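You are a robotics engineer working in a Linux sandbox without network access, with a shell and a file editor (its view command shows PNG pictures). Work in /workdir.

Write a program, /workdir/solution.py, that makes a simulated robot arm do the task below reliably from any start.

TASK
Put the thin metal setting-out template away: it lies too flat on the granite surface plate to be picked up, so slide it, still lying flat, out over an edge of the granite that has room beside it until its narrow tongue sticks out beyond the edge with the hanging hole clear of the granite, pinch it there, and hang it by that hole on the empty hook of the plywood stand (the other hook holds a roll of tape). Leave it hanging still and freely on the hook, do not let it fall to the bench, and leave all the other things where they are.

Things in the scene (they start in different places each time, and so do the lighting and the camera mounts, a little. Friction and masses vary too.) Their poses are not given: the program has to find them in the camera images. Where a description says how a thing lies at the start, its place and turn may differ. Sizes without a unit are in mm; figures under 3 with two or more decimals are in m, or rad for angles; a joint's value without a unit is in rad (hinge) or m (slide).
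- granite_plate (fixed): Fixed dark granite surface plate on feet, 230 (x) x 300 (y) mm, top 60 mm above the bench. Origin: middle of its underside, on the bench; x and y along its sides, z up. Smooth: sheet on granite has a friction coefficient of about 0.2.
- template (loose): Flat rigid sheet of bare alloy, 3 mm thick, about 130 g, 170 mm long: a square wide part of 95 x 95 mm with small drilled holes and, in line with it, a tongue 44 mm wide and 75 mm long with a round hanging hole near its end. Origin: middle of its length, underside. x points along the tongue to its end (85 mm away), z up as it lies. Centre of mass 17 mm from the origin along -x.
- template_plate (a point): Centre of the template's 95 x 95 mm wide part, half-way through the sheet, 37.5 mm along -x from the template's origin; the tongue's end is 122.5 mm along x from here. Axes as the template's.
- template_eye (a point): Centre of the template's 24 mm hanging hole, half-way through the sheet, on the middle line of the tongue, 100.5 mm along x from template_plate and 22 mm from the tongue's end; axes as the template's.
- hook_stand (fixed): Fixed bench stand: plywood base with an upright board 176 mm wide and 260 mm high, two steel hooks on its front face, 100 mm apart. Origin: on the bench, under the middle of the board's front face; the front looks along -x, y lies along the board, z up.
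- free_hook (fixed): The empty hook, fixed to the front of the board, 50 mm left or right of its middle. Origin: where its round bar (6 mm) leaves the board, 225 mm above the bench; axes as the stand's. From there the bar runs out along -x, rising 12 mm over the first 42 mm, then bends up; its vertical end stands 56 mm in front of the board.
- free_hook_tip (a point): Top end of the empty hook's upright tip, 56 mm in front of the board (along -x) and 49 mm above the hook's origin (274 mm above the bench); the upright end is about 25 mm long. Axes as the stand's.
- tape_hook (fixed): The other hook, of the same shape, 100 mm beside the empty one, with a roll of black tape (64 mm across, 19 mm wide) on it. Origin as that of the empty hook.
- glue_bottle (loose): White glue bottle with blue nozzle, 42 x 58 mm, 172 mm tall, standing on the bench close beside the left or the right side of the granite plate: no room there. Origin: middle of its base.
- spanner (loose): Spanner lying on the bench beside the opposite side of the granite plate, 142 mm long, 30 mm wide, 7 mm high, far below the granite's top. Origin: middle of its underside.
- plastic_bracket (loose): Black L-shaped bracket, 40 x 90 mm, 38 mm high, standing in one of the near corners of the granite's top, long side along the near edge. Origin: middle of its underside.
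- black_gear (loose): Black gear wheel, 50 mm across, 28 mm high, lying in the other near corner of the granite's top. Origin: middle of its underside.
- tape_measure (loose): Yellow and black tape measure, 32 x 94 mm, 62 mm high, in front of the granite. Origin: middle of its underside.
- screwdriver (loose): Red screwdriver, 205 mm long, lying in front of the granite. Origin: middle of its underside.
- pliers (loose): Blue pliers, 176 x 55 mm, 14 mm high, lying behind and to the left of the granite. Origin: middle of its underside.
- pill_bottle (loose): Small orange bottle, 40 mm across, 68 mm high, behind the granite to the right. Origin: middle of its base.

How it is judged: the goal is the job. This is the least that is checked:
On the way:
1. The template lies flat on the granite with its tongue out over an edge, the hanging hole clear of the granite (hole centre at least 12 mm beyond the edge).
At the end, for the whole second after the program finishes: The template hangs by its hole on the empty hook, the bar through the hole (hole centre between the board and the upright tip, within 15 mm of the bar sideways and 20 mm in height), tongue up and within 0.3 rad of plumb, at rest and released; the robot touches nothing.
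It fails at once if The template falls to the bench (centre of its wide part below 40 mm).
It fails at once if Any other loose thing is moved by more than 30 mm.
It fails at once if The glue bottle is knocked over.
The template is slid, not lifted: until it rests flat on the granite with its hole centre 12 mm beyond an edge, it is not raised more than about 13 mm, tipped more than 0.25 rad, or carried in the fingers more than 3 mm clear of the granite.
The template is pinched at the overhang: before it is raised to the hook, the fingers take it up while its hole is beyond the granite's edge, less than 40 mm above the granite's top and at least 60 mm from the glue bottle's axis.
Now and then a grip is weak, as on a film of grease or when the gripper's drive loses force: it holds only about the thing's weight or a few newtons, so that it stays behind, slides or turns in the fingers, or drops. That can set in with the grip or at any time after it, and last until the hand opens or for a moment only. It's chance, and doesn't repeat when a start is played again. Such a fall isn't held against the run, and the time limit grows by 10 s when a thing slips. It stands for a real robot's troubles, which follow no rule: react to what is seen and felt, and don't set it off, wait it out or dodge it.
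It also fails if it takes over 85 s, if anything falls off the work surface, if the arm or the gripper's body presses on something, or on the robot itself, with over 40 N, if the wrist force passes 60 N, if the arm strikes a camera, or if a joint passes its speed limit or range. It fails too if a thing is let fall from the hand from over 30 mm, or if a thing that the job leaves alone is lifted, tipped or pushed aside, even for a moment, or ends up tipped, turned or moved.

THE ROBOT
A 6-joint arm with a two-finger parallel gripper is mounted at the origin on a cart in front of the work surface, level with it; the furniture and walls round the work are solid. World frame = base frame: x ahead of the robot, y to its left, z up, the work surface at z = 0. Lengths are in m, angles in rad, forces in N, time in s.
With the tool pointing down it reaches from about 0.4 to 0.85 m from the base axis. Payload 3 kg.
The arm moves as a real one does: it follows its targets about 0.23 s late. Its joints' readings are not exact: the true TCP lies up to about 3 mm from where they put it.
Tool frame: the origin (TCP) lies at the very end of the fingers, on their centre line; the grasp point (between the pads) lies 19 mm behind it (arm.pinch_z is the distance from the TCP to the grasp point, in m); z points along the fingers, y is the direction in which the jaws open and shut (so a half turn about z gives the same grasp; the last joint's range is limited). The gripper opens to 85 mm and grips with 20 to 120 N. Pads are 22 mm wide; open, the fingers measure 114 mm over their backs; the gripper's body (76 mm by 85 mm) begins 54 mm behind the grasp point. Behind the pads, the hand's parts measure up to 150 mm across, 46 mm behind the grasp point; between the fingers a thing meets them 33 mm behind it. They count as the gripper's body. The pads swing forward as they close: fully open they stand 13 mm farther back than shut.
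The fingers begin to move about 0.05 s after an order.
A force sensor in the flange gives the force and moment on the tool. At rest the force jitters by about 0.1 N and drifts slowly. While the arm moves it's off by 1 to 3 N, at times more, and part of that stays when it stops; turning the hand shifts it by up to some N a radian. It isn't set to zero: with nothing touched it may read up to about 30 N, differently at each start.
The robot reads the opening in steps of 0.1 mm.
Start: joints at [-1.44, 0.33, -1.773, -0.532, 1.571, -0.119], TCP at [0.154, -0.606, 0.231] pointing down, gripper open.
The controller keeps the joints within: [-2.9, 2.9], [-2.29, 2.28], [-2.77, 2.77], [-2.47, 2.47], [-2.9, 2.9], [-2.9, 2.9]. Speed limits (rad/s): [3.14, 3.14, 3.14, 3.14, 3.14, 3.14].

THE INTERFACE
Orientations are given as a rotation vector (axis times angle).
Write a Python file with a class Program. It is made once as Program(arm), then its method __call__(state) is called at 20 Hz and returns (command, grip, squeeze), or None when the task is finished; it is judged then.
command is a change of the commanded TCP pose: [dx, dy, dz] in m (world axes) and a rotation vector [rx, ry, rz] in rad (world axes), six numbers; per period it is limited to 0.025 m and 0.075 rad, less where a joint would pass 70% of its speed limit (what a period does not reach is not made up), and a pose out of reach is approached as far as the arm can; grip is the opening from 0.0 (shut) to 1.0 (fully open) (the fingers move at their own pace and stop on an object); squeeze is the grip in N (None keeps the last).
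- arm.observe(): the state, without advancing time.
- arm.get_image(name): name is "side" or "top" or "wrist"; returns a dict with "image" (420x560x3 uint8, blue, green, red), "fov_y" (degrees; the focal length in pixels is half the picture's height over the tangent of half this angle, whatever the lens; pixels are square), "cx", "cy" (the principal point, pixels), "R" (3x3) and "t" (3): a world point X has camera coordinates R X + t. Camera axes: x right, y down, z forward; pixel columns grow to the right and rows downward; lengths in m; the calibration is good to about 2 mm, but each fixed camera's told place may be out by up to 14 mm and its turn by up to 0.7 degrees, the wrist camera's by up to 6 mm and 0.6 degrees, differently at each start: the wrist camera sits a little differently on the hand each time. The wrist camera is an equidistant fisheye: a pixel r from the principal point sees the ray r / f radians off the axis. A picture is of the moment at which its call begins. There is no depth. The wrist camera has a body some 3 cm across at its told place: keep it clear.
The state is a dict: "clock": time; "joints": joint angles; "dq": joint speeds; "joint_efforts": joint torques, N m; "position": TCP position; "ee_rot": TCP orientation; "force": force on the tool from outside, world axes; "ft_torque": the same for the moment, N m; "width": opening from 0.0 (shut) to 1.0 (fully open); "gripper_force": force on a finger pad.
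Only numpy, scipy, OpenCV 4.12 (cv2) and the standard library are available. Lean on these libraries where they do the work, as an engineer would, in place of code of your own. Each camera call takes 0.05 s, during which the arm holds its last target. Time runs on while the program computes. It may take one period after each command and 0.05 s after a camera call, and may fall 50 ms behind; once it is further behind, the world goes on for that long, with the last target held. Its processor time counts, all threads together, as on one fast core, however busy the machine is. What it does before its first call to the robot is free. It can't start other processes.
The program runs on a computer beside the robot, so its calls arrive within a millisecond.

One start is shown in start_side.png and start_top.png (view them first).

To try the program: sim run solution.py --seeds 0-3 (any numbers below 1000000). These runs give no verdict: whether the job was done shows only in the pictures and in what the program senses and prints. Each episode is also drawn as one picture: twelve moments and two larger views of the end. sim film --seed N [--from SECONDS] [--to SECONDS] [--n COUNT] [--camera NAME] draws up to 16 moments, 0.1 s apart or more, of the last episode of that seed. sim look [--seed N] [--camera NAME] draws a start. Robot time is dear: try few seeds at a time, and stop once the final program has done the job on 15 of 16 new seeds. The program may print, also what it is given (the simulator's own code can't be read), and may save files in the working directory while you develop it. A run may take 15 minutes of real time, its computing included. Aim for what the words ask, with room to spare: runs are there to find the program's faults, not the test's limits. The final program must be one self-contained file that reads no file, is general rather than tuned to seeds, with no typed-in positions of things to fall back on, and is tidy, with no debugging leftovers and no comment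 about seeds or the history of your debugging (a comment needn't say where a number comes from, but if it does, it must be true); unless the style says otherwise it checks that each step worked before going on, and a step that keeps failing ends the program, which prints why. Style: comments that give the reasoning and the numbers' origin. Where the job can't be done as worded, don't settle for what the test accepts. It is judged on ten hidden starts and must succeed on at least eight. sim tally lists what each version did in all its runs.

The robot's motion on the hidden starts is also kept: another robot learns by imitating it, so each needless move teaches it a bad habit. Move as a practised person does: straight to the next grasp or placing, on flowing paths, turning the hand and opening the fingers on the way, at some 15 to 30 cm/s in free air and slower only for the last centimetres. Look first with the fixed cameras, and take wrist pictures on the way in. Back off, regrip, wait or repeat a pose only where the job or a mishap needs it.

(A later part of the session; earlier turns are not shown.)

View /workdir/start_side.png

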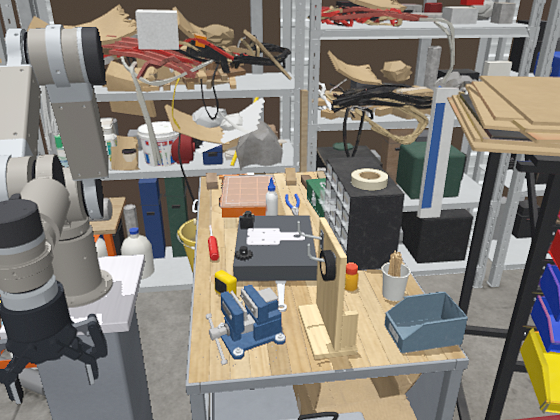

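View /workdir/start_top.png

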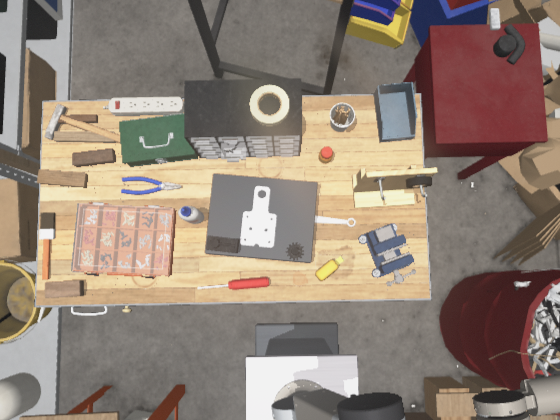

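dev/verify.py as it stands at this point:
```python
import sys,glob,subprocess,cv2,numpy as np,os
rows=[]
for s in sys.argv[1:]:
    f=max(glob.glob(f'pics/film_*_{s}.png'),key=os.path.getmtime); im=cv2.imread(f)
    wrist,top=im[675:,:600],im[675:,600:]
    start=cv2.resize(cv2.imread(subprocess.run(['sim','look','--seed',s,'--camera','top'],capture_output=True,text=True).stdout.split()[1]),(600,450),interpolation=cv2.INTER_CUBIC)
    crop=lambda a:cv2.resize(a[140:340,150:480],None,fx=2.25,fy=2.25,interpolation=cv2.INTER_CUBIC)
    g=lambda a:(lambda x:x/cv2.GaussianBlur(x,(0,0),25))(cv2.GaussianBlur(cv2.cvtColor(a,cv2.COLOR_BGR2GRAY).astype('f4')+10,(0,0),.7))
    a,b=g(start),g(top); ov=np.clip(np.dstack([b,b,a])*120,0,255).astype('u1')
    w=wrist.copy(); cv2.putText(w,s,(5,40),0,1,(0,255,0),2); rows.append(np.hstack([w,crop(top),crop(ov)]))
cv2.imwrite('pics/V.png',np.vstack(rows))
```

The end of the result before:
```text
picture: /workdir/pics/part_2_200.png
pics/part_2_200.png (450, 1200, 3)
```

```bash
cd /workdir && cat > dev/verify.py <<'EOF'
import sys,glob,subprocess,cv2,numpy as np,os
rows=[]
for s in sys.argv[1:]:
    f=max(glob.glob(f'pics/film_*_{s}.png'),key=os.path.getmtime); wrist=cv2.imread(f)[675:,:600]
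    two=cv2.imread(subprocess.run(['sim','film','--seed',s,'--camera','top','--n','2'],capture_output=True,text=True).stdout.split()[1]); a,b=two[:,:600],two[:,600:]
    crop=lambda a:cv2.resize(a[140:340,150:480],None,fx=2.25,fy=2.25,interpolation=cv2.INTER_NEAREST)
    d=np.clip(cv2.absdiff(a,b).max(2).astype(int)*6,0,255); ov=(a*.45).astype('u1'); ov[...,2]=np.maximum(ov[...,2],d)
    w=wrist.copy(); cv2.putText(w,s,(5,40),0,1,(0,255,0),2); rows.append(np.hstack([w,crop(ov)]))
if len(rows)>4: rows=[np.hstack(rows[i:i+2]) for i in range(0,len(rows),2)]
cv2.imwrite('pics/V.png',np.vstack(rows))
EOF
python3 dev/verify.py 200 201 202 203
```

View /workdir/pics/V.png

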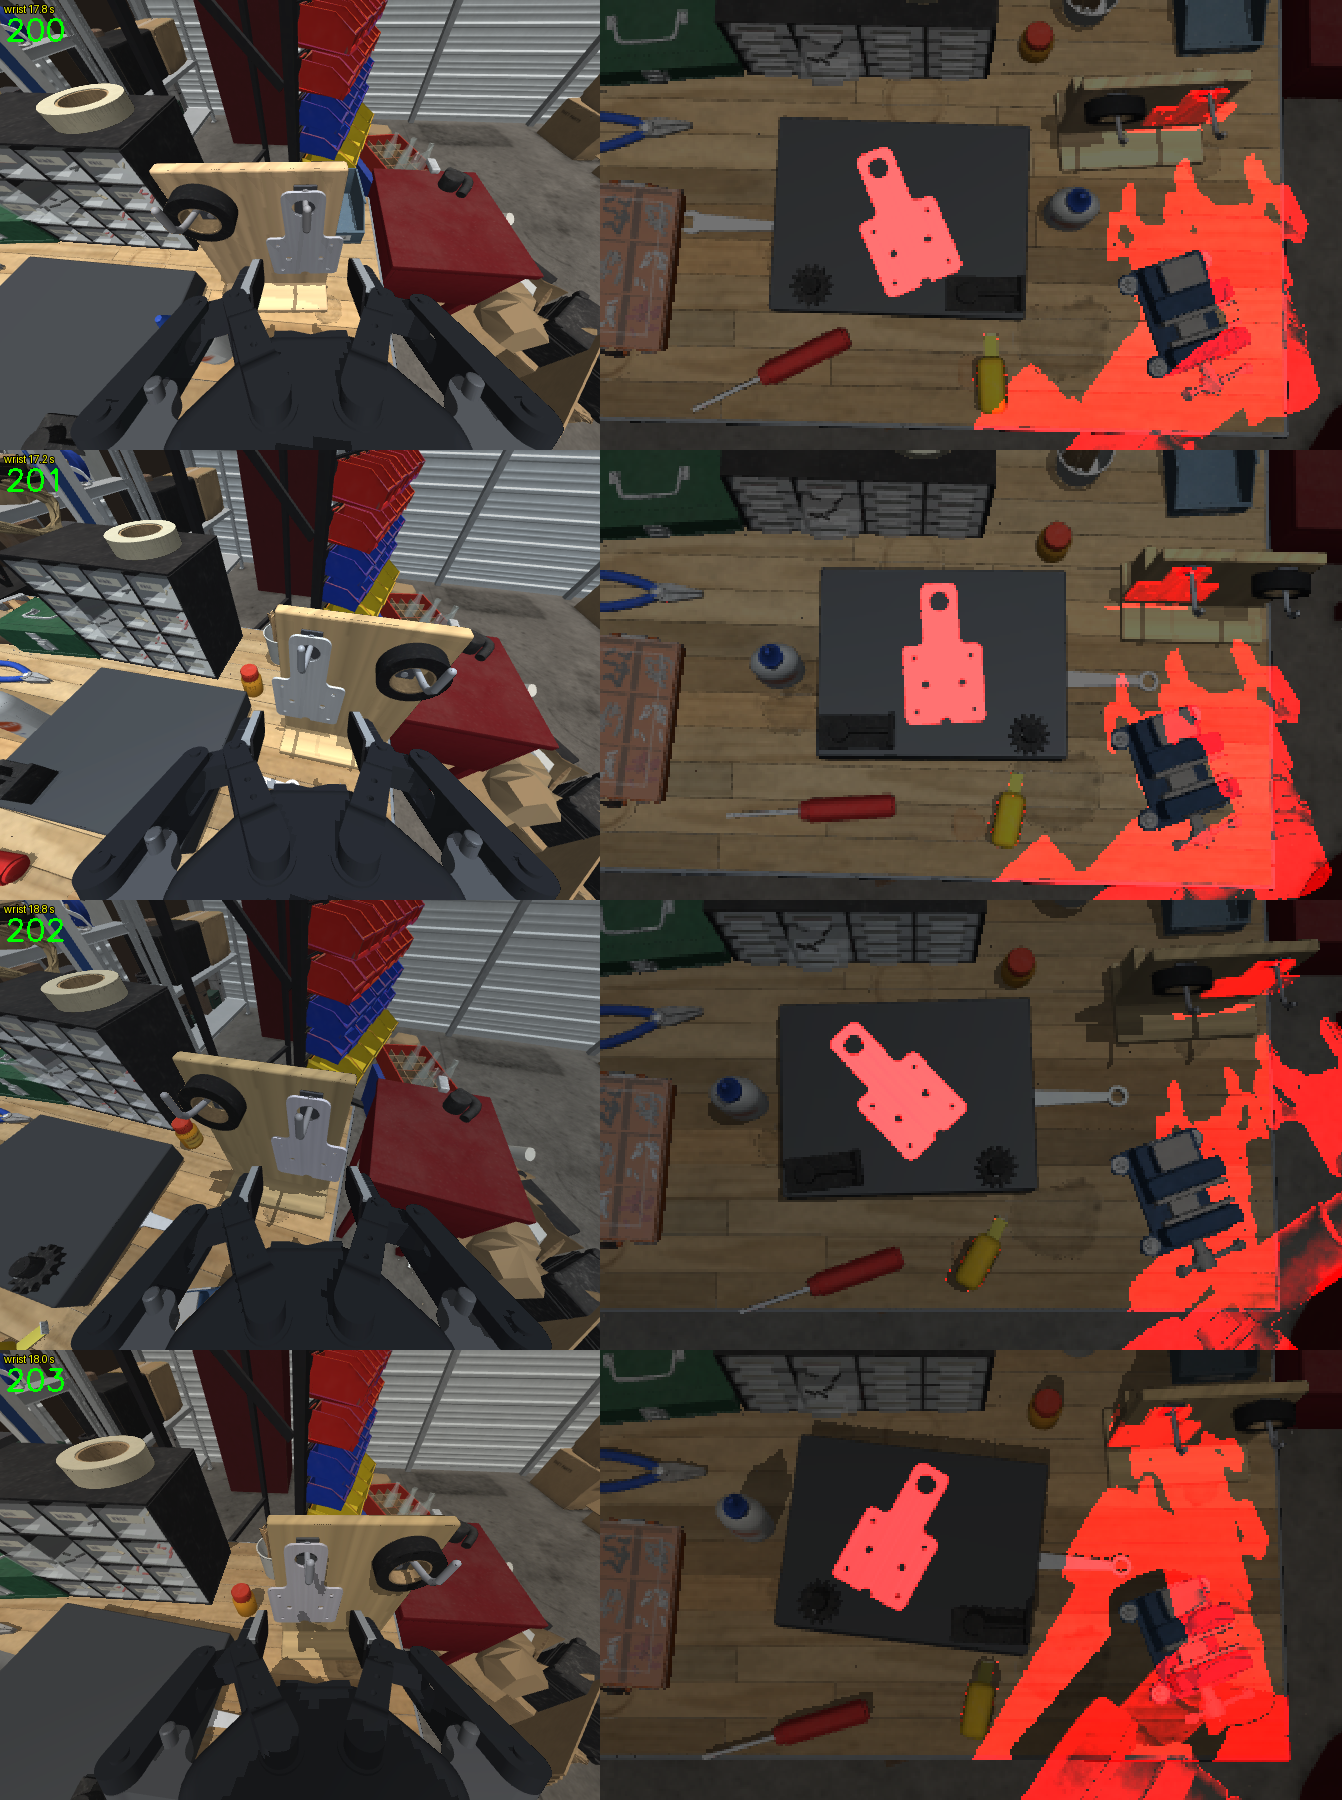

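```bash
cd /workdir && python3 - <<'EOF'
import subprocess,cv2,numpy as np
def d(a,b):
    t=cv2.imread(subprocess.run(f'sim film --seed 202 --camera top --n 2 --from {a} --to {b}'.split(),capture_output=True,text=True).stdout.split()[1])
    r=(slice(277,318),slice(300,335)); return int((cv2.absdiff(t[:,:600][r],t[:,600:][r]).max(2)>12).sum())
print('changed pixels round the tape measure: 0-1 s',d(0,1),' 1 s-end',d(1,18.7))
EOF
sim run solution.py --seeds 204-209; python3 dev/verify.py 204 205 206 207 208 209
```

View /workdir/pics/V.png

```text
changed pixels round the tape measure: 0-1 s 17  1 s-end 0
seed 204: ran (18.5 s, 0.1 s of it while the program computed)
  peaks (forces smoothed over 0.04 s; joint_speed as a share of its limit): {'wrist_N': 31.87, 'joint_speed': 0.39}
  printed:
    The template hangs still on the hook.
seed 205: ran (17.57 s, 0.12 s of it while the program computed)
  peaks (forces smoothed over 0.04 s; joint_speed as a share of its limit): {'wrist_N': 26.85, 'joint_speed': 0.4}
  printed:
    The template hangs still on the hook.
seed 206: ran (17.29 s, 0.09 s of it while the program computed)
  peaks (forces smoothed over 0.04 s; joint_speed as a share of its limit): {'wrist_N': 33.37, 'joint_speed': 0.4}
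  printed:
    The template hangs still on the hook.
seed 207: ran (17.78 s, 0.08 s of it while the program computed)
  peaks (forces smoothed over 0.04 s; joint_speed as a share of its limit): {'wrist_N': 28.33, 'joint_speed': 0.41}
  printed:
    The template hangs still on the hook.
seed 208: ran (18.52 s, 0.07 s of it while the program computed)
  peaks (forces smoothed over 0.04 s; joint_speed as a share of its limit): {'wrist_N': 28.15, 'joint_speed': 0.41}
  printed:
    The template hangs still on the hook.
seed 209: ran (18.64 s, 0.09 s of it while the program computed)
  peaks (forces smoothed over 0.04 s; joint_speed as a share of its limit): {'wrist_N': 24.27, 'joint_speed': 0.46}
  printed:
    The template hangs still on the hook.
seed 204 drawn, picture: /workdir/pics/film_45_204.png
seed 205 drawn, picture: /workdir/pics/film_45_205.png
seed 206 drawn, picture: /workdir/pics/film_45_206.png
seed 207 drawn, picture: /workdir/pics/film_45_207.png
seed 208 drawn, picture: /workdir/pics/film_45_208.png
seed 209 drawn, picture: /workdir/pics/film_45_209.png
6 run
```

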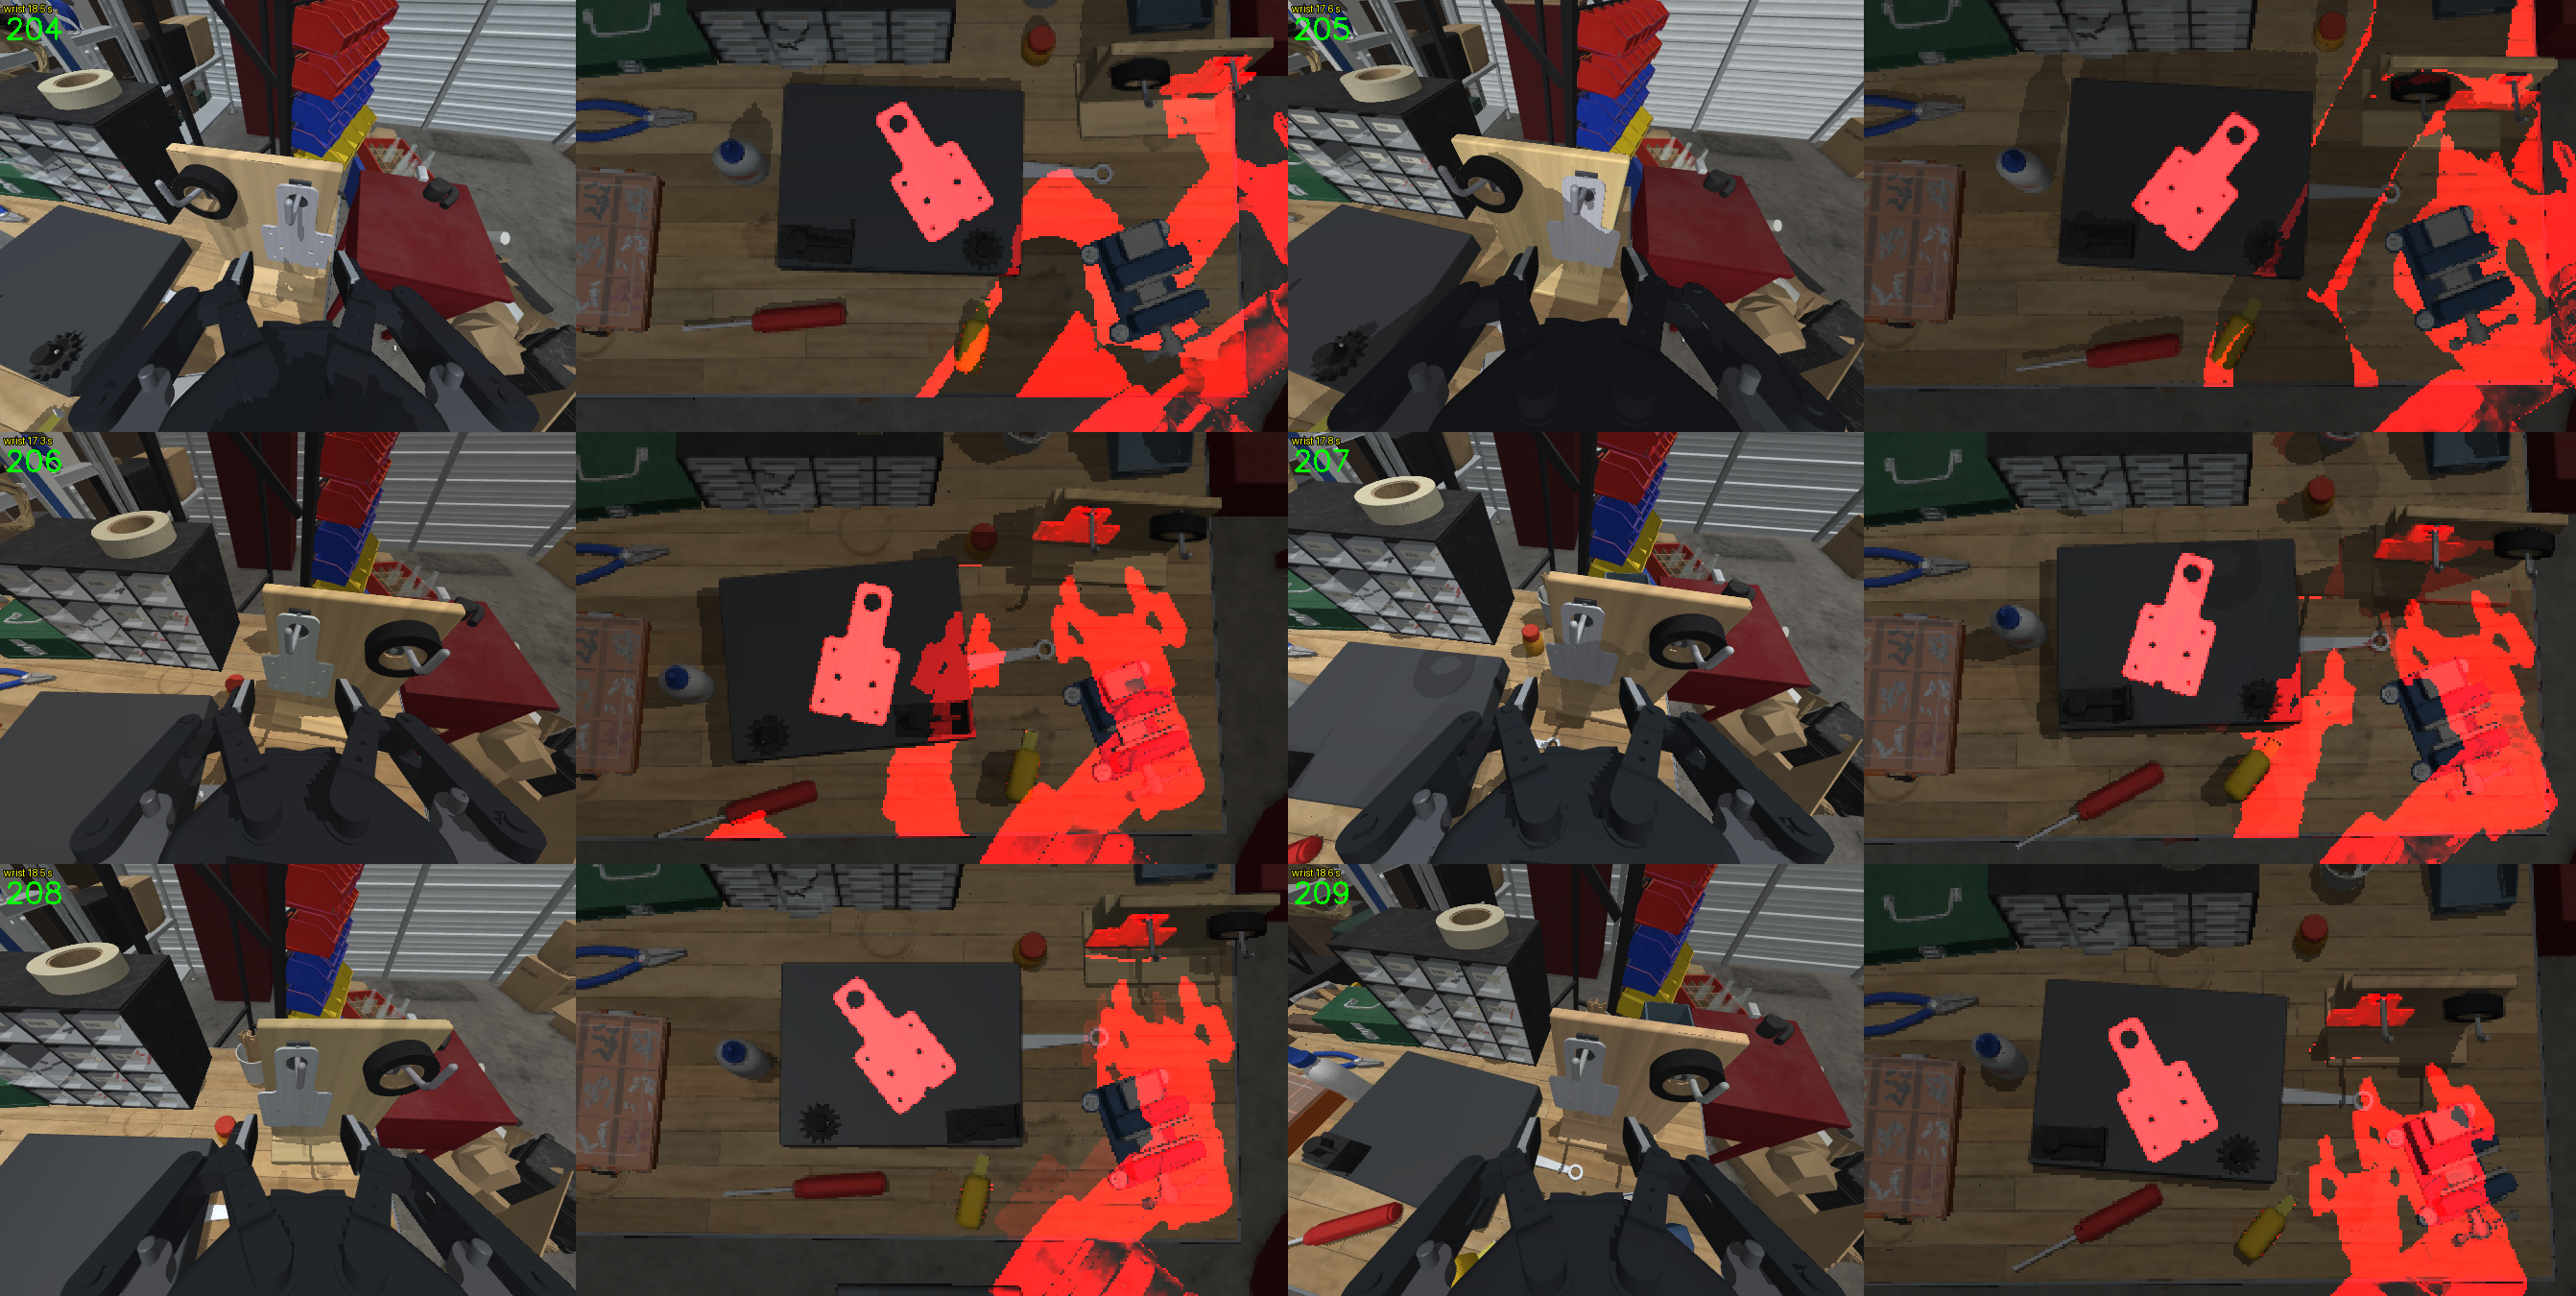

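```bash
cd /workdir && md5sum solution.py && sim run solution.py --seeds 210-215 2>&1 | tail -80 && python3 dev/verify.py 210 211 212 213 214 215
```

```text
0ae2b4d593b730019a382826d4f4065d  solution.py
seed 210: ran (18.29 s, 0.09 s of it while the program computed)
  peaks (forces smoothed over 0.04 s; joint_speed as a share of its limit): {'wrist_N': 35.29, 'joint_speed': 0.38}
  printed:
    The template hangs still on the hook.
seed 211: ran (17.97 s, 0.07 s of it while the program computed)
  peaks (forces smoothed over 0.04 s; joint_speed as a share of its limit): {'wrist_N': 23.39, 'joint_speed': 0.4}
  printed:
    The template hangs still on the hook.
seed 212: ran (17.47 s, 0.07 s of it while the program computed)
  peaks (forces smoothed over 0.04 s; joint_speed as a share of its limit): {'wrist_N': 23.58, 'joint_speed': 0.39}
  printed:
    The template hangs still on the hook.
seed 213: ran (18.66 s, 0.11 s of it while the program computed)
  peaks (forces smoothed over 0.04 s; joint_speed as a share of its limit): {'wrist_N': 27.6, 'joint_speed': 0.41}
  printed:
    The template hangs still on the hook.
seed 214: ran (18.44 s, 0.09 s of it while the program computed)
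  peaks (forces smoothed over 0.04 s; joint_speed as a share of its limit): {'wrist_N': 24.83, 'joint_speed': 0.42}
  printed:
    The template hangs still on the hook.
seed 215: ran (17.14 s, 0.09 s of it while the program computed)
  peaks (forces smoothed over 0.04 s; joint_speed as a share of its limit): {'wrist_N': 31.96, 'joint_speed': 0.42}
  printed:
    The template hangs still on the hook.
seed 210 drawn, picture: /workdir/pics/film_51_210.png
seed 211 drawn, picture: /workdir/pics/film_51_211.png
seed 212 drawn, picture: /workdir/pics/film_51_212.png
seed 213 drawn, picture: /workdir/pics/film_51_213.png
seed 214 drawn, picture: /workdir/pics/film_51_214.png
seed 215 drawn, picture: /workdir/pics/film_51_215.png
6 run
```

View /workdir/pics/V.png

```bash
cd /workdir && sim tally; wc -l solution.py; cat dev/verify.py
```

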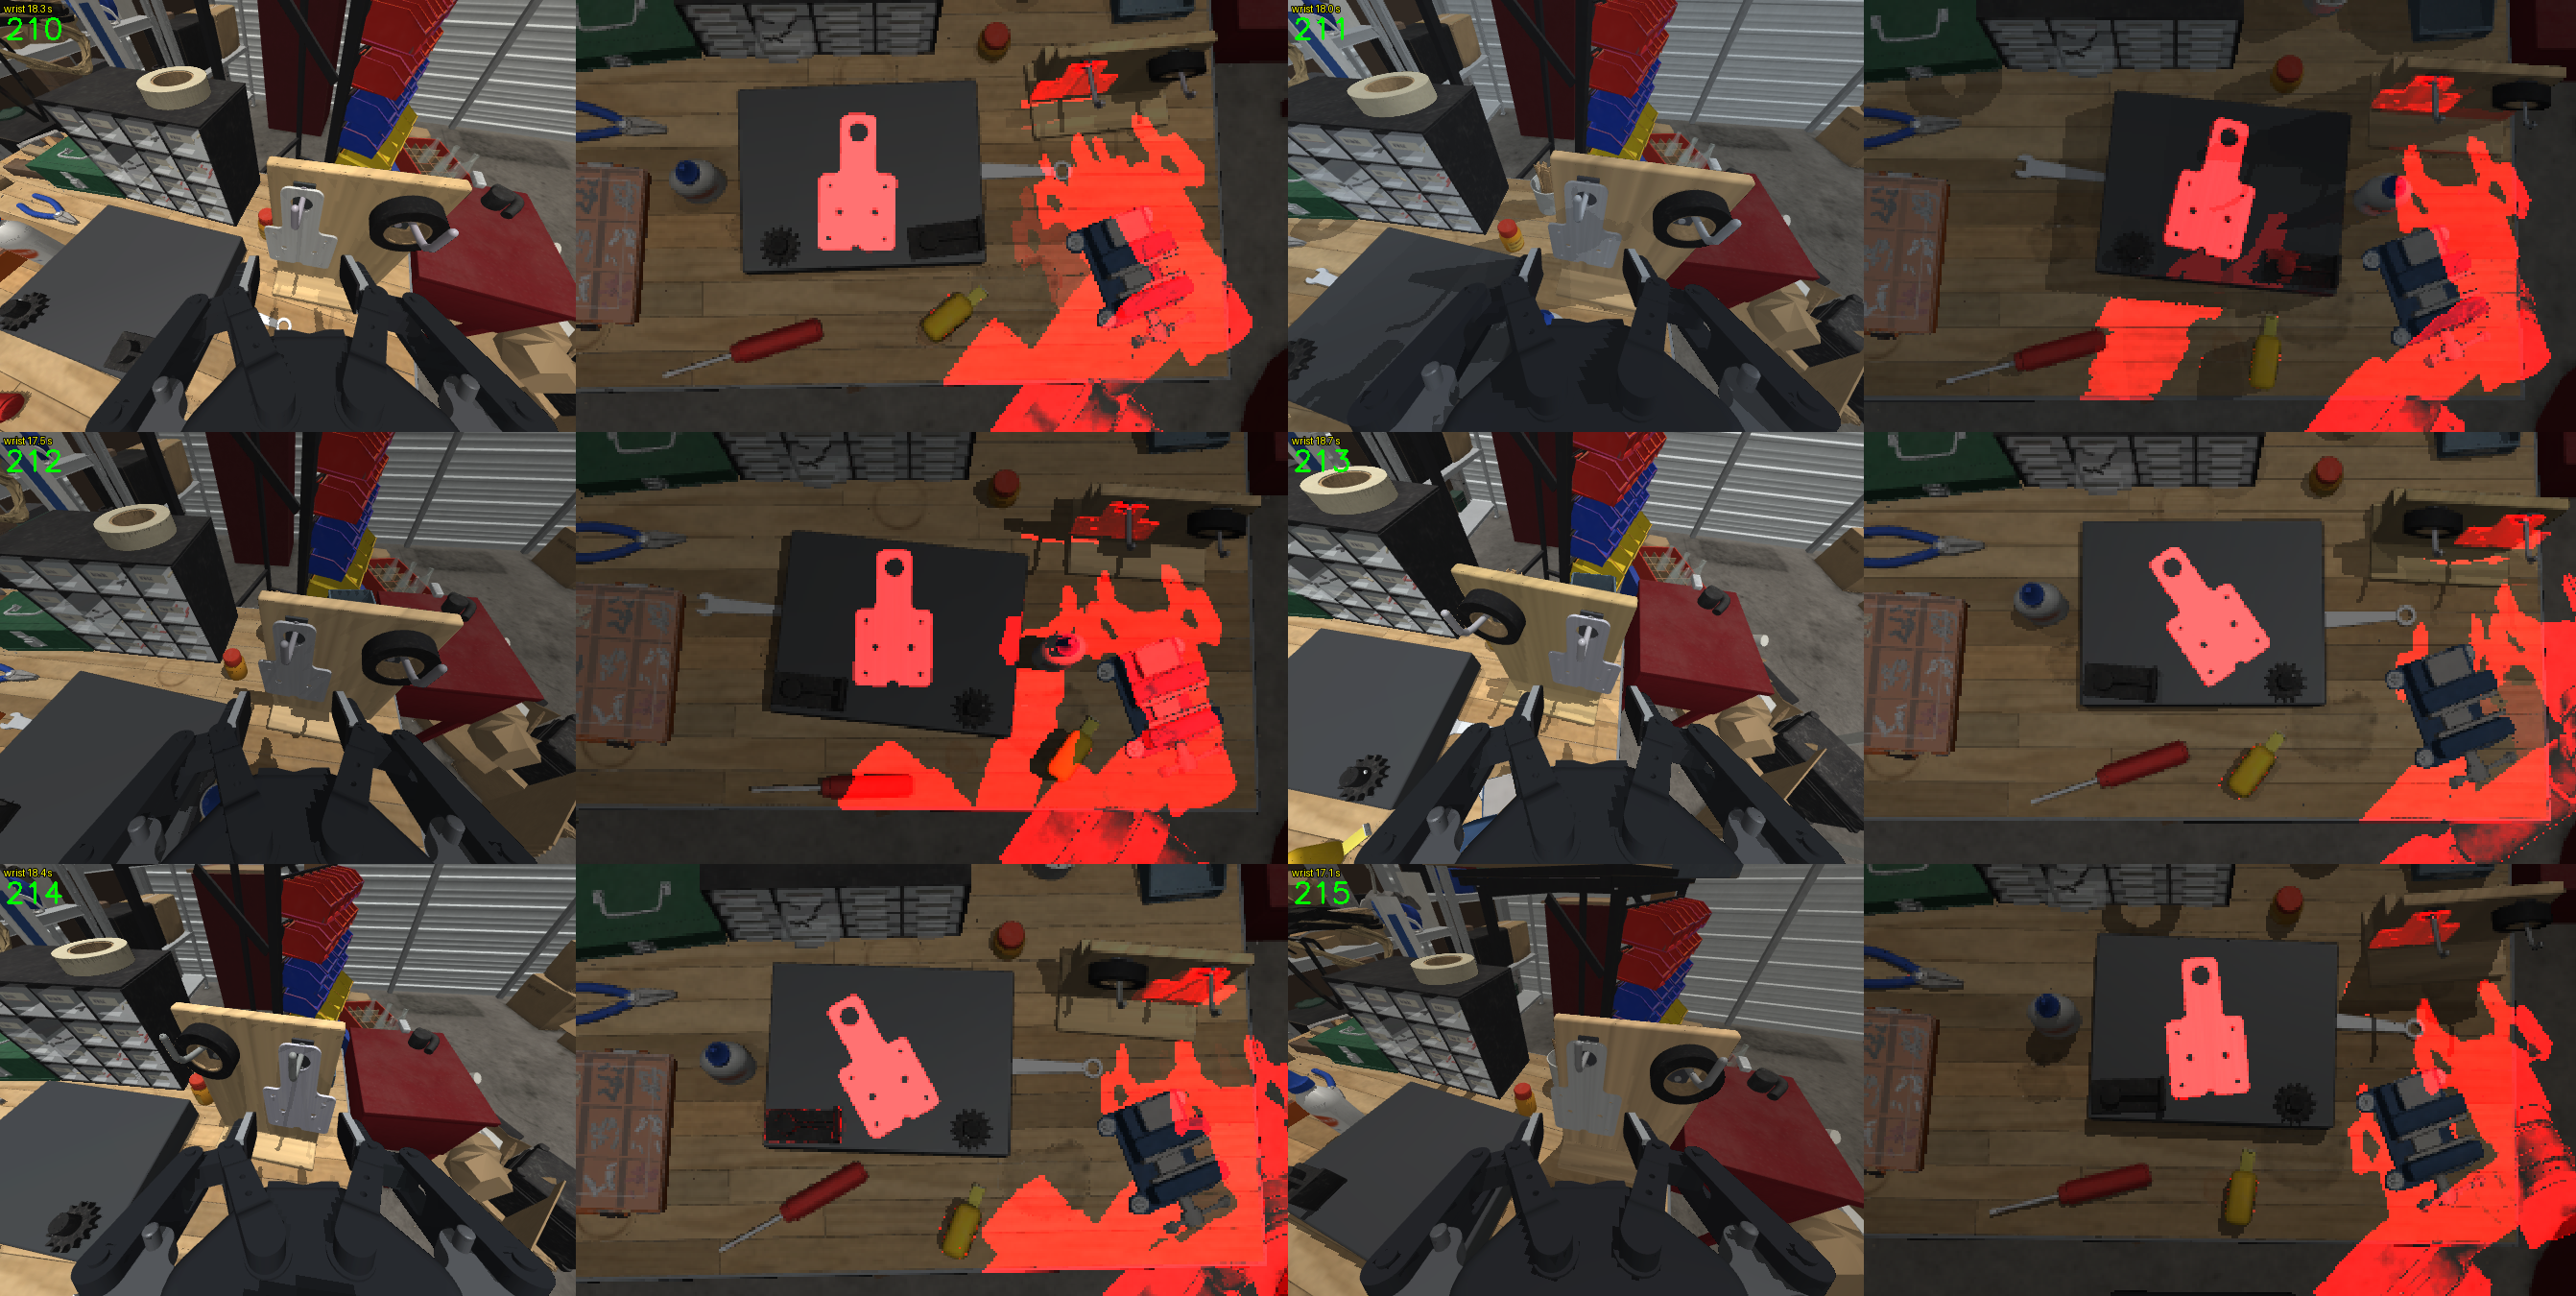

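```text
versions 1-8: 20 runs
version 9, dev/logged.py: 1 runs, on seeds 0; peak wrist force 22 N, highest fall 1 mm, largest shift of a thing to be left alone 0 mm
version 10, dev/logged.py: 2 runs, on seeds 134,138; peak wrist force 43 N, highest fall 1 mm, largest shift of a thing to be left alone 0 mm
version 11, dev/logged.py: 2 runs, on seeds 121,134; peak wrist force 32 N, highest fall 4 mm, largest shift of a thing to be left alone 0 mm
version 12, dev/logged.py: 2 runs, on seeds 2,134; peak wrist force 32 N, highest fall 1 mm, largest shift of a thing to be left alone 0 mm
version 13, dev/logged.py: 2 runs, on seeds 3,131; peak wrist force 34 N, highest fall 1 mm, largest shift of a thing to be left alone 0 mm
version 14, dev/logged.py: 1 runs, on seeds 1; peak wrist force 38 N, highest fall 1 mm, largest shift of a thing to be left alone 0 mm
version 15, dev/logged.py: 1 runs, on seeds 7; peak wrist force 23 N, highest fall 1 mm, largest shift of a thing to be left alone 0 mm
version 16, dev/logged.py: 1 runs, on seeds 6; peak wrist force 23 N, highest fall 62 mm, largest shift of a thing to be left alone 0 mm
version 17, dev/logged.py: 1 runs, on seeds 8; peak wrist force 32 N, highest fall 680 mm, largest shift of a thing to be left alone 0 mm
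version 18, dev/logged.py: 1 runs, on seeds 353; peak wrist force 28 N, highest fall 5 mm, largest shift of a thing to be left alone 0 mm
version 19, dev/logged.py: 1 runs, on seeds 306; peak wrist force 22 N, highest fall 1 mm, largest shift of a thing to be left alone 0 mm
version 20, solution.py as it stands: 16 runs, on seeds 200-215; peak wrist force 35 N, highest fall 2 mm, largest shift of a thing to be left alone 1 mm
1299 solution.py
import sys,glob,subprocess,cv2,numpy as np,os
rows=[]
for s in sys.argv[1:]:
    f=max(glob.glob(f'pics/film_*_{s}.png'),key=os.path.getmtime); wrist=cv2.imread(f)[675:,:600]
    two=cv2.imread(subprocess.run(['sim','film','--seed',s,'--camera','top','--n','2'],capture_output=True,text=True).stdout.split()[1]); a,b=two[:,:600],two[:,600:]
    crop=lambda a:cv2.resize(a[140:340,150:480],None,fx=2.25,fy=2.25,interpolation=cv2.INTER_NEAREST)
    d=np.clip(cv2.absdiff(a,b).max(2).astype(int)*6,0,255); ov=(a*.45).astype('u1'); ov[...,2]=np.maximum(ov[...,2],d)
    w=wrist.copy(); cv2.putText(w,s,(5,40),0,1,(0,255,0),2); rows.append(np.hstack([w,crop(ov)]))
if len(rows)>4: rows=[np.hstack(rows[i:i+2]) for i in range(0,len(rows),2)]
cv2.imwrite('pics/V.png',np.vstack(rows))
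```

View /workdir/pics/film_51_214.png

```bash
cd /workdir && sim film --seed 214 --camera top --from 2 --to 9.5 --n 16; cat dev/p0_head.py; cat dev/p2_plan.py
```

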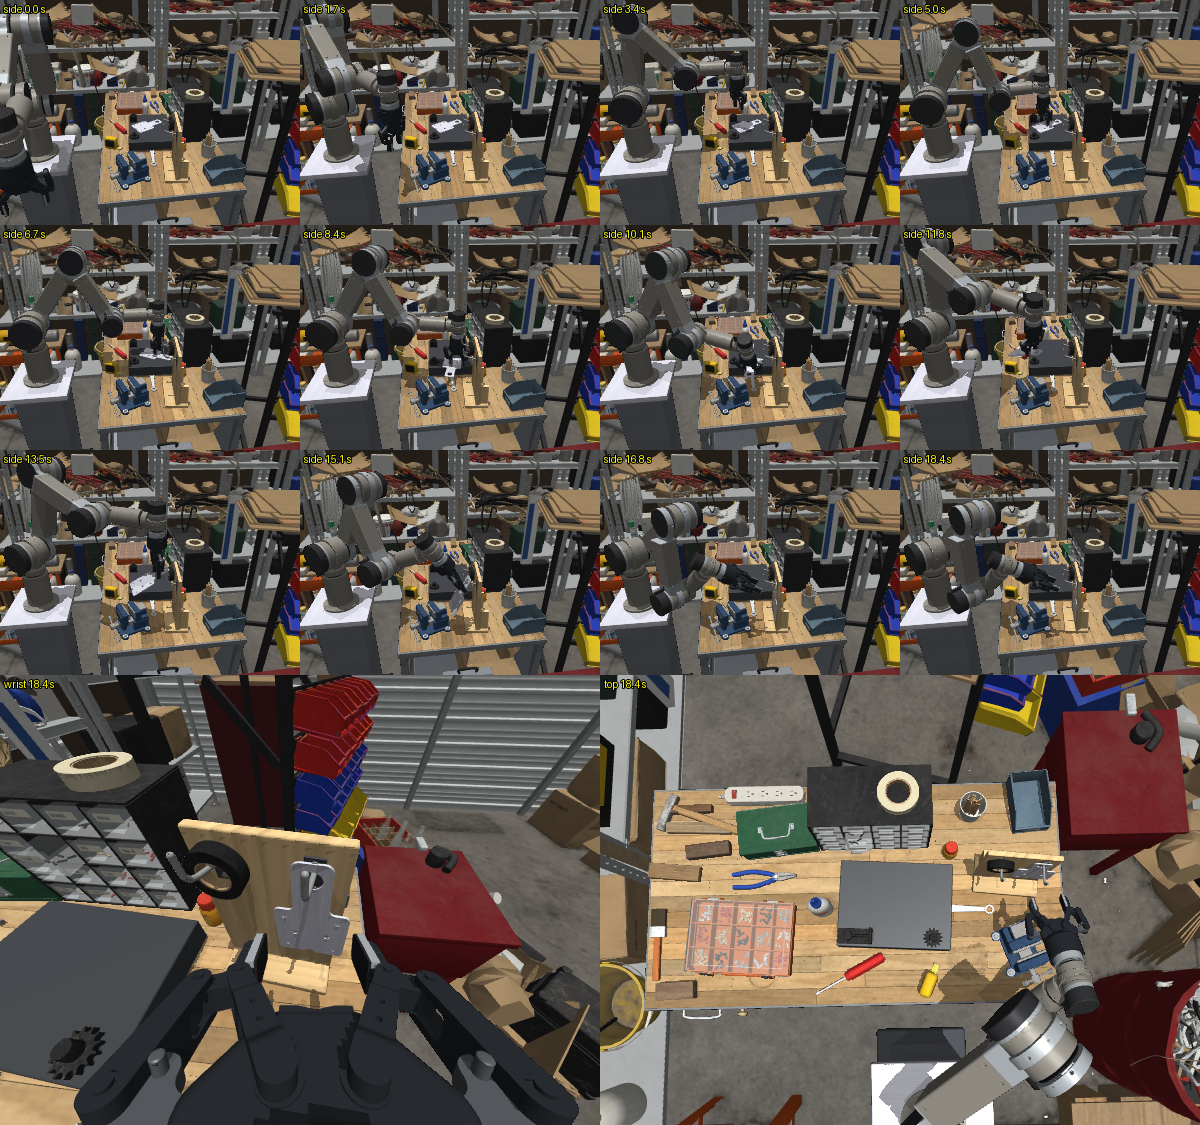

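```text
picture: /workdir/pics/part_21_214.png
"""Slide the setting-out template over the granite's edge, pinch its tongue, hang it up.

The top camera finds the things, and the wrist camera corrects their places on the way in.
One fingertip drags the sheet while the other steers it round to the side away from the glue
bottle. The jaws then take the overhanging tongue across its width, bring the hole over the
hook's tip and lower it along the bar. If the sheet slips, it is laid back or found again on
the granite, and taken anew.
"""
from collections import deque
from functools import partial
from itertools import pairwise, product

import cv2
import numpy as np
from scipy.optimize import least_squares
from scipy.spatial.distance import cdist
from scipy.spatial.transform import Rotation

cv2.setNumThreads(1)



# ======================================================================================
# Planning
# ======================================================================================

DOWN = np.diag([1.0, -1.0, -1.0])       # the hand pointing down, its camera towards +x
PRESS_AT, PRESS_GAP = 0.020, 0.046      # press at about the centre of mass
PRESS_ROOM = 0.003                      # the steering finger lands this far beside the sheet
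GLIDE = 3.5                             # the landing runs this far forward per unit of descent
PINCH_AT = EYE - 0.030                  # about half-way from the hole's rim to the shoulders
PINCH_GAP, PINCH_DEPTH = 0.062, 0.011   # 9 mm beside the tongue; half a pad's width deep
MAX_LEAN = 0.58                         # with more, the hook's tip would near the hand's body
RETREAT = 0.06                          # backs the fingers out past the hook's tip
ROOM = 0.018                            # clearance wanted in free air

# The pinching fingers' corners nearest the granite, in the template's frame.
FINGERS = np.array([(PINCH_AT - 0.015, y, 0) for y in (0.04, -0.04)])
# Gear and bracket stand in the granite's near corners. In its frame, they were seen to keep to
# an x below and a |y| above these.
CORNER = np.array([-0.057, 0.052])

# The hand as balls (x, y, z, radius) in the tool frame, roughly to the described sizes: fingers,
# knuckles, body and wrist, and the camera.
HAND = np.array([(0, s * y, z, r) for s in (-1, 1) for y, z, r in (
    (0.036, -0.015, 0.012), (0.044, -0.040, 0.016), (0.052, -0.065, 0.02), (0.045, -0.095, 0.02))]
    + [(0, 0, z, 0.043) for z in np.arange(-0.11, -0.27, -0.03)]
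    + [(0.085, -0.005, -0.143, 0.015)])

# The template's rim, as balls of no size in its own frame.
RIM = np.vstack([np.linspace((x0, s * y0, 0, 0), (x1, s * y1, 0, 0), n) for s in (-1, 1)
                 for x0, y0, x1, y1, n in (
                     (-WIDE_HALF, 0.008, -WIDE_HALF, 0.040, 4),
                     (-0.040, WIDE_HALF, 0.040, WIDE_HALF, 7),
                     (WIDE_HALF, 0.040, WIDE_HALF, 0.040, 1),
                     (0.065, TONGUE_HALF, TONGUE_END - 0.003, TONGUE_HALF - 0.002, 4))])


def pad_setback(gap):
    """How far behind the TCP the finger ends are: they swing on an arc as the hand opens."""
    return np.interp(gap, (0, 0.02, 0.044, 0.062, OPENING), (0, 0, 0.002, 0.0057, PAD_SWING))


def press_pose(side, room=0.0):
    """The hand in the template's frame, ready to slide it towards the given side (+1: left).

    The hand is too stiff to load two fingertips evenly, and under one the sheet just pivots.
    So it is rolled a little: one tip presses on the sheet and drags it, the other reaches
    half-way down the sheet's side edge, on the outside of the bend, and makes it turn.
    """
    gap = PRESS_GAP + 2 * room
    roll = turn(side * SHEET / 2 / PRESS_GAP * X)
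    pressing_tip = np.array([PRESS_AT, -side * (WIDE_HALF + room - gap), SHEET / 2])
    return Pose(pressing_tip + roll @ (0, -side * gap / 2, -pad_setback(gap)), roll @ DOWN)


def pinch_pose(lean):
    """The hand in the template's frame, astride the tongue and leaning over its end."""
    R = turn(lean * Y) @ DOWN
    return Pose(PINCH_AT * X + R[:, 2] * (PINCH_DEPTH + pad_setback(2 * TONGUE_HALF)), R)


def hook_balls(y):
    return np.array([(x, y, z, BAR_RADIUS) for a, b in zip(HOOK, HOOK[1:])
                     for x, z in np.linspace(a, b, 5)])


def placed(pose, balls):
    return np.c_[pose(balls[:, :3]), balls[:, 3]]


def clearance(balls, others):
    gaps = cdist(balls[:, :3], others[:, :3]) - balls[:, 3:] - others[:, 3]
    return gaps.min(initial=np.inf)


class Scene:
    """The things that stay where they are, as first seen by the top camera."""

    def __init__(self, top):
        self.granite = need(find_granite(top), "the granite plate is not to be seen")
        self.bottle = need(find_bottle(top, self.granite), "the glue bottle is not to be seen")
        self.stand, self.free_y = need(find_stand(top), "the hook stand is not to be seen")
        self.vice, self.pills = find_vice(top, self.stand), find_pills(top, self.granite)

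    def correct(self, granite):
        """Move everything with the granite as the wrist camera sees it: they share one error."""
        shift = flat(*granite.p[:2], 0, granite.yaw) * self.granite.inv()
        self.granite, self.stand = shift * self.granite, shift * self.stand
        self.bottle, self.vice = shift(self.bottle), shift(self.vice)
        self.pills = placed(shift, self.pills)
        return shift

    def stand_balls(self):
        """The board, the roll of tape and its hook."""
        board = [(0.006, y, z, 0.008) for y in np.linspace(-0.082, 0.082, 12)
                 for z in np.arange(BOARD_TOP - 0.006, 0.1, -0.025)]
        tape = [(-0.014, -self.free_y + 0.022 * np.cos(a), 0.213 + 0.022 * np.sin(a), 0.011)
                for a in np.arange(10) * np.pi / 5]
        return placed(self.stand, np.vstack([board, tape, hook_balls(-self.free_y)]))

    def bottle_balls(self):
        body = [(z, 0.029) for z in np.arange(0.025, 0.11, 0.015)]
        nozzle = [(0.125, 0.018), (0.145, 0.014), (0.165, 0.008)]
        return np.array([(*self.bottle[:2], z, r) for z, r in body + nozzle])

    def vice_balls(self):
        return np.c_[self.vice, np.zeros(len(self.vice))]

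    def balls(self):
        return np.vstack([self.stand_balls(), placed(self.stand, hook_balls(self.free_y)),
                          self.bottle_balls(), self.vice_balls(), self.pills])


def pinch_room(scene, template, lean):
    """The hand's clearance from everything fixed as it comes down round the tongue."""
    hand, others = template * pinch_pose(lean), scene.balls()
    return min(clearance(placed(hand.moved(up * Z), HAND), others) for up in (0, 0.03))


def plan_pinch(scene):
    """Where to leave the template (granite's frame) and how far the hand leans to pinch it.

    At the hook the arm can pitch the hand only about 1 rad forward, so the hand takes the
    tongue leaning outward, as far as there is room. Beside the stand the tongue may point a
    little towards the robot, so that the hand leans past the hooks.
    """
    side = -np.sign(scene.granite.inv()(scene.bottle)[1])
    options = []
    for lean, skew in product(np.arange(MAX_LEAN, 0.05, -0.04), (0.0, 0.08, 0.16, 0.24)):
        # This leaves the fingers 7 mm from the granite, the centre of mass 18 mm or more on it.
        overhang = TONGUE_END - FINGERS[0, 0] + 0.007 + FINGERS[0, 1] * np.tan(skew)
        crossing = flat(0.002, side * GRANITE_HALF[1], GRANITE_TOP + SHEET / 2,
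                        side * (np.pi / 2 + skew))
        site = crossing * Pose((overhang - TONGUE_END) * X)
        room = pinch_room(scene, scene.granite * site, lean)
        if room > ROOM:
            return site, lean
        options.append((room, site, lean))
    return max(options, key=lambda option: option[0])[1:]


def corner_gap(x, y):
    """The distance, in the granite's frame, from the near corners' gear and bracket."""
    ahead, inside = x - CORNER[0], CORNER[1] - np.abs(y)
    return (np.hypot(np.maximum(ahead, 0), np.maximum(inside, 0))
            + np.minimum(np.maximum(ahead, inside), 0))


def plan_landing(start, bend):
    """How far ahead of PRESS_AT the fingers touch down, and the height their glide starts at.

    Where the steering finger would come down close to a corner, the glide is made a little
    shorter and moved up the sheet, as far as the pad still meets the straight of the edge.
    """
    for ahead, height in np.linspace((0, 0.007), (0.009, 0.0055), 5):
        heel = [(PRESS_AT + ahead - GLIDE * height - PAD_HALF,
                 -bend * (WIDE_HALF + PRESS_ROOM + out), 0) for out in (0, FINGER_THICKNESS)]
        if corner_gap(*start(heel).T[:2]).min() > 0.008:
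            break
    return ahead, height


def plan_slide(start, end, pills):
    """Ten via poses of a short, smooth way past the near corners and the pill bottle.

    All is in the granite's frame, so the turn takes the tongue round the far side.
    """
    ends = np.array([(*pose.p[:2], pose.yaw) for pose in (start, end)])
    straight = np.linspace(*ends, 12)
    side = np.sign(end.p[1])

    def cost(free):
        path = np.vstack([ends[0], free.reshape(-1, 3), ends[1]])
        x, y, yaw = path[1:-1].T[..., None]
        px = x + RIM[:, 0] * np.cos(yaw) - RIM[:, 1] * np.sin(yaw)
        py = y + RIM[:, 0] * np.sin(yaw) + RIM[:, 1] * np.cos(yaw)
        trespass = [0.012 - corner_gap(px, py).min(axis=1),
                    px.max(axis=1) - GRANITE_HALF[0] - 0.003,
                    (-side * py).max(axis=1) - GRANITE_HALF[1]]
        trespass += [r + 0.025 - np.hypot(px - a, py - b).min(axis=1) for a, b, _, r in pills]
        steps = path * (1, 1, 0.07)     # a turn counts as the way of the wide part's corners
        return np.concatenate([np.diff(steps, axis=0).ravel(), np.diff(steps, 2, axis=0).ravel(),
                               5 * np.maximum(trespass, 0).ravel()])

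    free = least_squares(cost, straight[1:-1].ravel(), x_scale=np.tile((1, 1, 14), 10),
                         max_nfev=25).x
    return [flat(x, y, end.p[2], yaw) for x, y, yaw in free.reshape(-1, 3)]


# The arm's dimensions, fitted to its own joint and TCP readings.
SHOULDER, OFFSET, UPPER, FORE, LINK, TOOL = 0.2755, 0.0742, 0.3619, 0.3148, 0.232, 0.2269
FLANGE = np.array([[0.0, -1, 0], [0, 0, -1], [1, 0, 0]])


def hand_at(q):
    """The hand's pose for the joint angles q."""
    base, slopes = turn(q[0] * Z), np.cumsum(q[1:4] * (1, -1, 1))
    lengths = np.array([UPPER, FORE, LINK])
    wrist = base @ (lengths @ np.sin(slopes), OFFSET, SHOULDER + lengths @ np.cos(slopes))
    R = base @ turn(slopes[2] * Y) @ turn(q[4] * Z) @ turn(-q[5] * Y) @ FLANGE
    return Pose(wrist + TOOL * R[:, 2], R)


def posture(hand):
    """The joint angles for a hand pose, and the link from joint 4 to the wrist as balls."""
    wrist = hand(-TOOL * Z)
    q1 = np.arctan2(wrist[1], wrist[0]) - np.arcsin(OFFSET / np.hypot(*wrist[:2]))
    base = turn(q1 * Z)
    pointing = hand.R[:, 2] @ base
    slope, q5 = np.arctan2(-pointing[2], pointing[0]), np.arccos(-pointing[1])
    last = base @ turn(slope * Y) @ turn(q5 * Z)
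    joint4 = wrist - LINK * last[:, 2]
    r, _, h = joint4 @ base - SHOULDER * Z
    bend = np.arccos(np.clip((r * r + h * h - UPPER ** 2 - FORE ** 2) / (2 * UPPER * FORE), -1, 1))
    q2 = np.arctan2(r, h) - np.arctan2(FORE * np.sin(bend), UPPER + FORE * np.cos(bend))
    q6 = np.arctan2(-hand.R[:, 0] @ last[:, 0], hand.R[:, 0] @ last[:, 2])
    return (np.array([q1, q2, -bend, slope - q2 - bend, q5, q6]),
            np.linspace((*joint4, 0.055), (*wrist, 0.04), 6))


def on_hook(free_y, x, z, tilt, yaw, aside=0.0):
    """The template in the stand's frame with its hole at (x, z); a tilt of pi/2 is plumb."""
    R = turn(-aside * X) @ turn(yaw * Z) @ turn(-tilt * Y)
    return Pose((x, free_y, z), R) * Pose(-EYE * X)


def hanging_height(x):
    """The height of the hole's centre when its rim rests on the bar at x."""
    return HOOK[0, 1] + x * (HOOK[1, 1] - HOOK[0, 1]) / HOOK[1, 0] - (EYE_RADIUS - BAR_RADIUS)


def plan_hanging(scene, held):
    """The template's way down the hook (stand's frame), from above the tip to hanging.

    The hole follows the bar, and the sheet stays roughly square to it: fairly flat on the
    upright, plumb at the end. If the glue bottle is in the wide part's way, the sheet
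    comes in turned and swung aside, and straightens last.
    """
    at = partial(on_hook, scene.free_y)
    # It is let go where the hand is clear of both the tip and the board, just above the bar.
    (tip_x, tip_z), rest_x = HOOK[3], -0.032
    rest_z = hanging_height(rest_x) + 0.004
    grasp, vice, bottle = held.inv(), scene.vice_balls(), scene.bottle_balls()

    # As near plumb as joint 4's range (2.47 rad) and the things under that joint allow, up to
    # the end of the retreat; a slight turn eases the joint.
    for tilt, last_yaw in product(np.arange(np.pi / 2, 0.9, -0.04), (0, 0.2)):
        last = at(rest_x, rest_z, tilt, last_yaw)
        postures = [posture(scene.stand * last * grasp * Pose(-d * Z)) for d in (0, RETREAT)]
        if all(joints[3] > -2.43 and clearance(link, vice) > ROOM
               and link[0, 2] - link[0, 3] > TAPE_MEASURE_TOP + ROOM for joints, link in postures):
            break

    others = np.vstack([scene.stand_balls(), bottle])
    options = []
    for aside, yaw in ((0, 0), (0, 0.2), (0.1, 0.2), (0.1, 0.35), (0.2, 0.35), (0.3, 0.35),
                       (0.3, 0.5), (0.4, 0.5)):
        yaw = max(yaw, last_yaw)
        way = [at(tip_x, tip_z + 0.018, 0.5, yaw),
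               at(tip_x, tip_z - 0.008, 0.5, yaw),
               at(*HOOK[2] + (0.001, 0), 0.68, yaw, aside / 2),
               at(*HOOK[1] + (0, 0.001), 0.98, yaw, aside),
               at(rest_x - 0.002, rest_z + 0.005, min(1.35, tilt), (yaw + last_yaw) / 2, aside),
               last]
        trial = [scene.stand * between(a, b, u) for a, b in pairwise(way) for u in (0.3, 0.6, 1)]
        room = min(min(clearance(placed(pose, RIM), bottle),
                       clearance(placed(pose * grasp, HAND), others) + 0.006) for pose in trial)
        if room > ROOM:
            return way
        options.append((room, way))
    return max(options, key=lambda option: option[0])[1]


def plan_carry(scene, start, end, held):
    """The via pose nearest the straight way by which hand and template clear everything."""
    balls, others = np.vstack([HAND, placed(held, RIM)]), scene.balls()
    options = []
    for up, back in sorted(product((0, 0.025, 0.05, 0.08, 0.11), (0, 0.025, 0.05, 0.08)), key=sum):
        via = between(start, end, 0.45).moved((-back, 0, up))
        trial = np.vstack([placed(between(a, b, u), balls) for a, b in pairwise((start, via, end))
                           for u in np.linspace(0.2, 0.95, 7)])
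        room = min(clearance(trial, others), trial[:, 2].min() - BRACKET_TOP)
        if room > 1.3 * ROOM:       # a little more than usual, as the arm cuts the corner
            return via
        options.append((room, via))
    return max(options, key=lambda option: option[0])[1]
```

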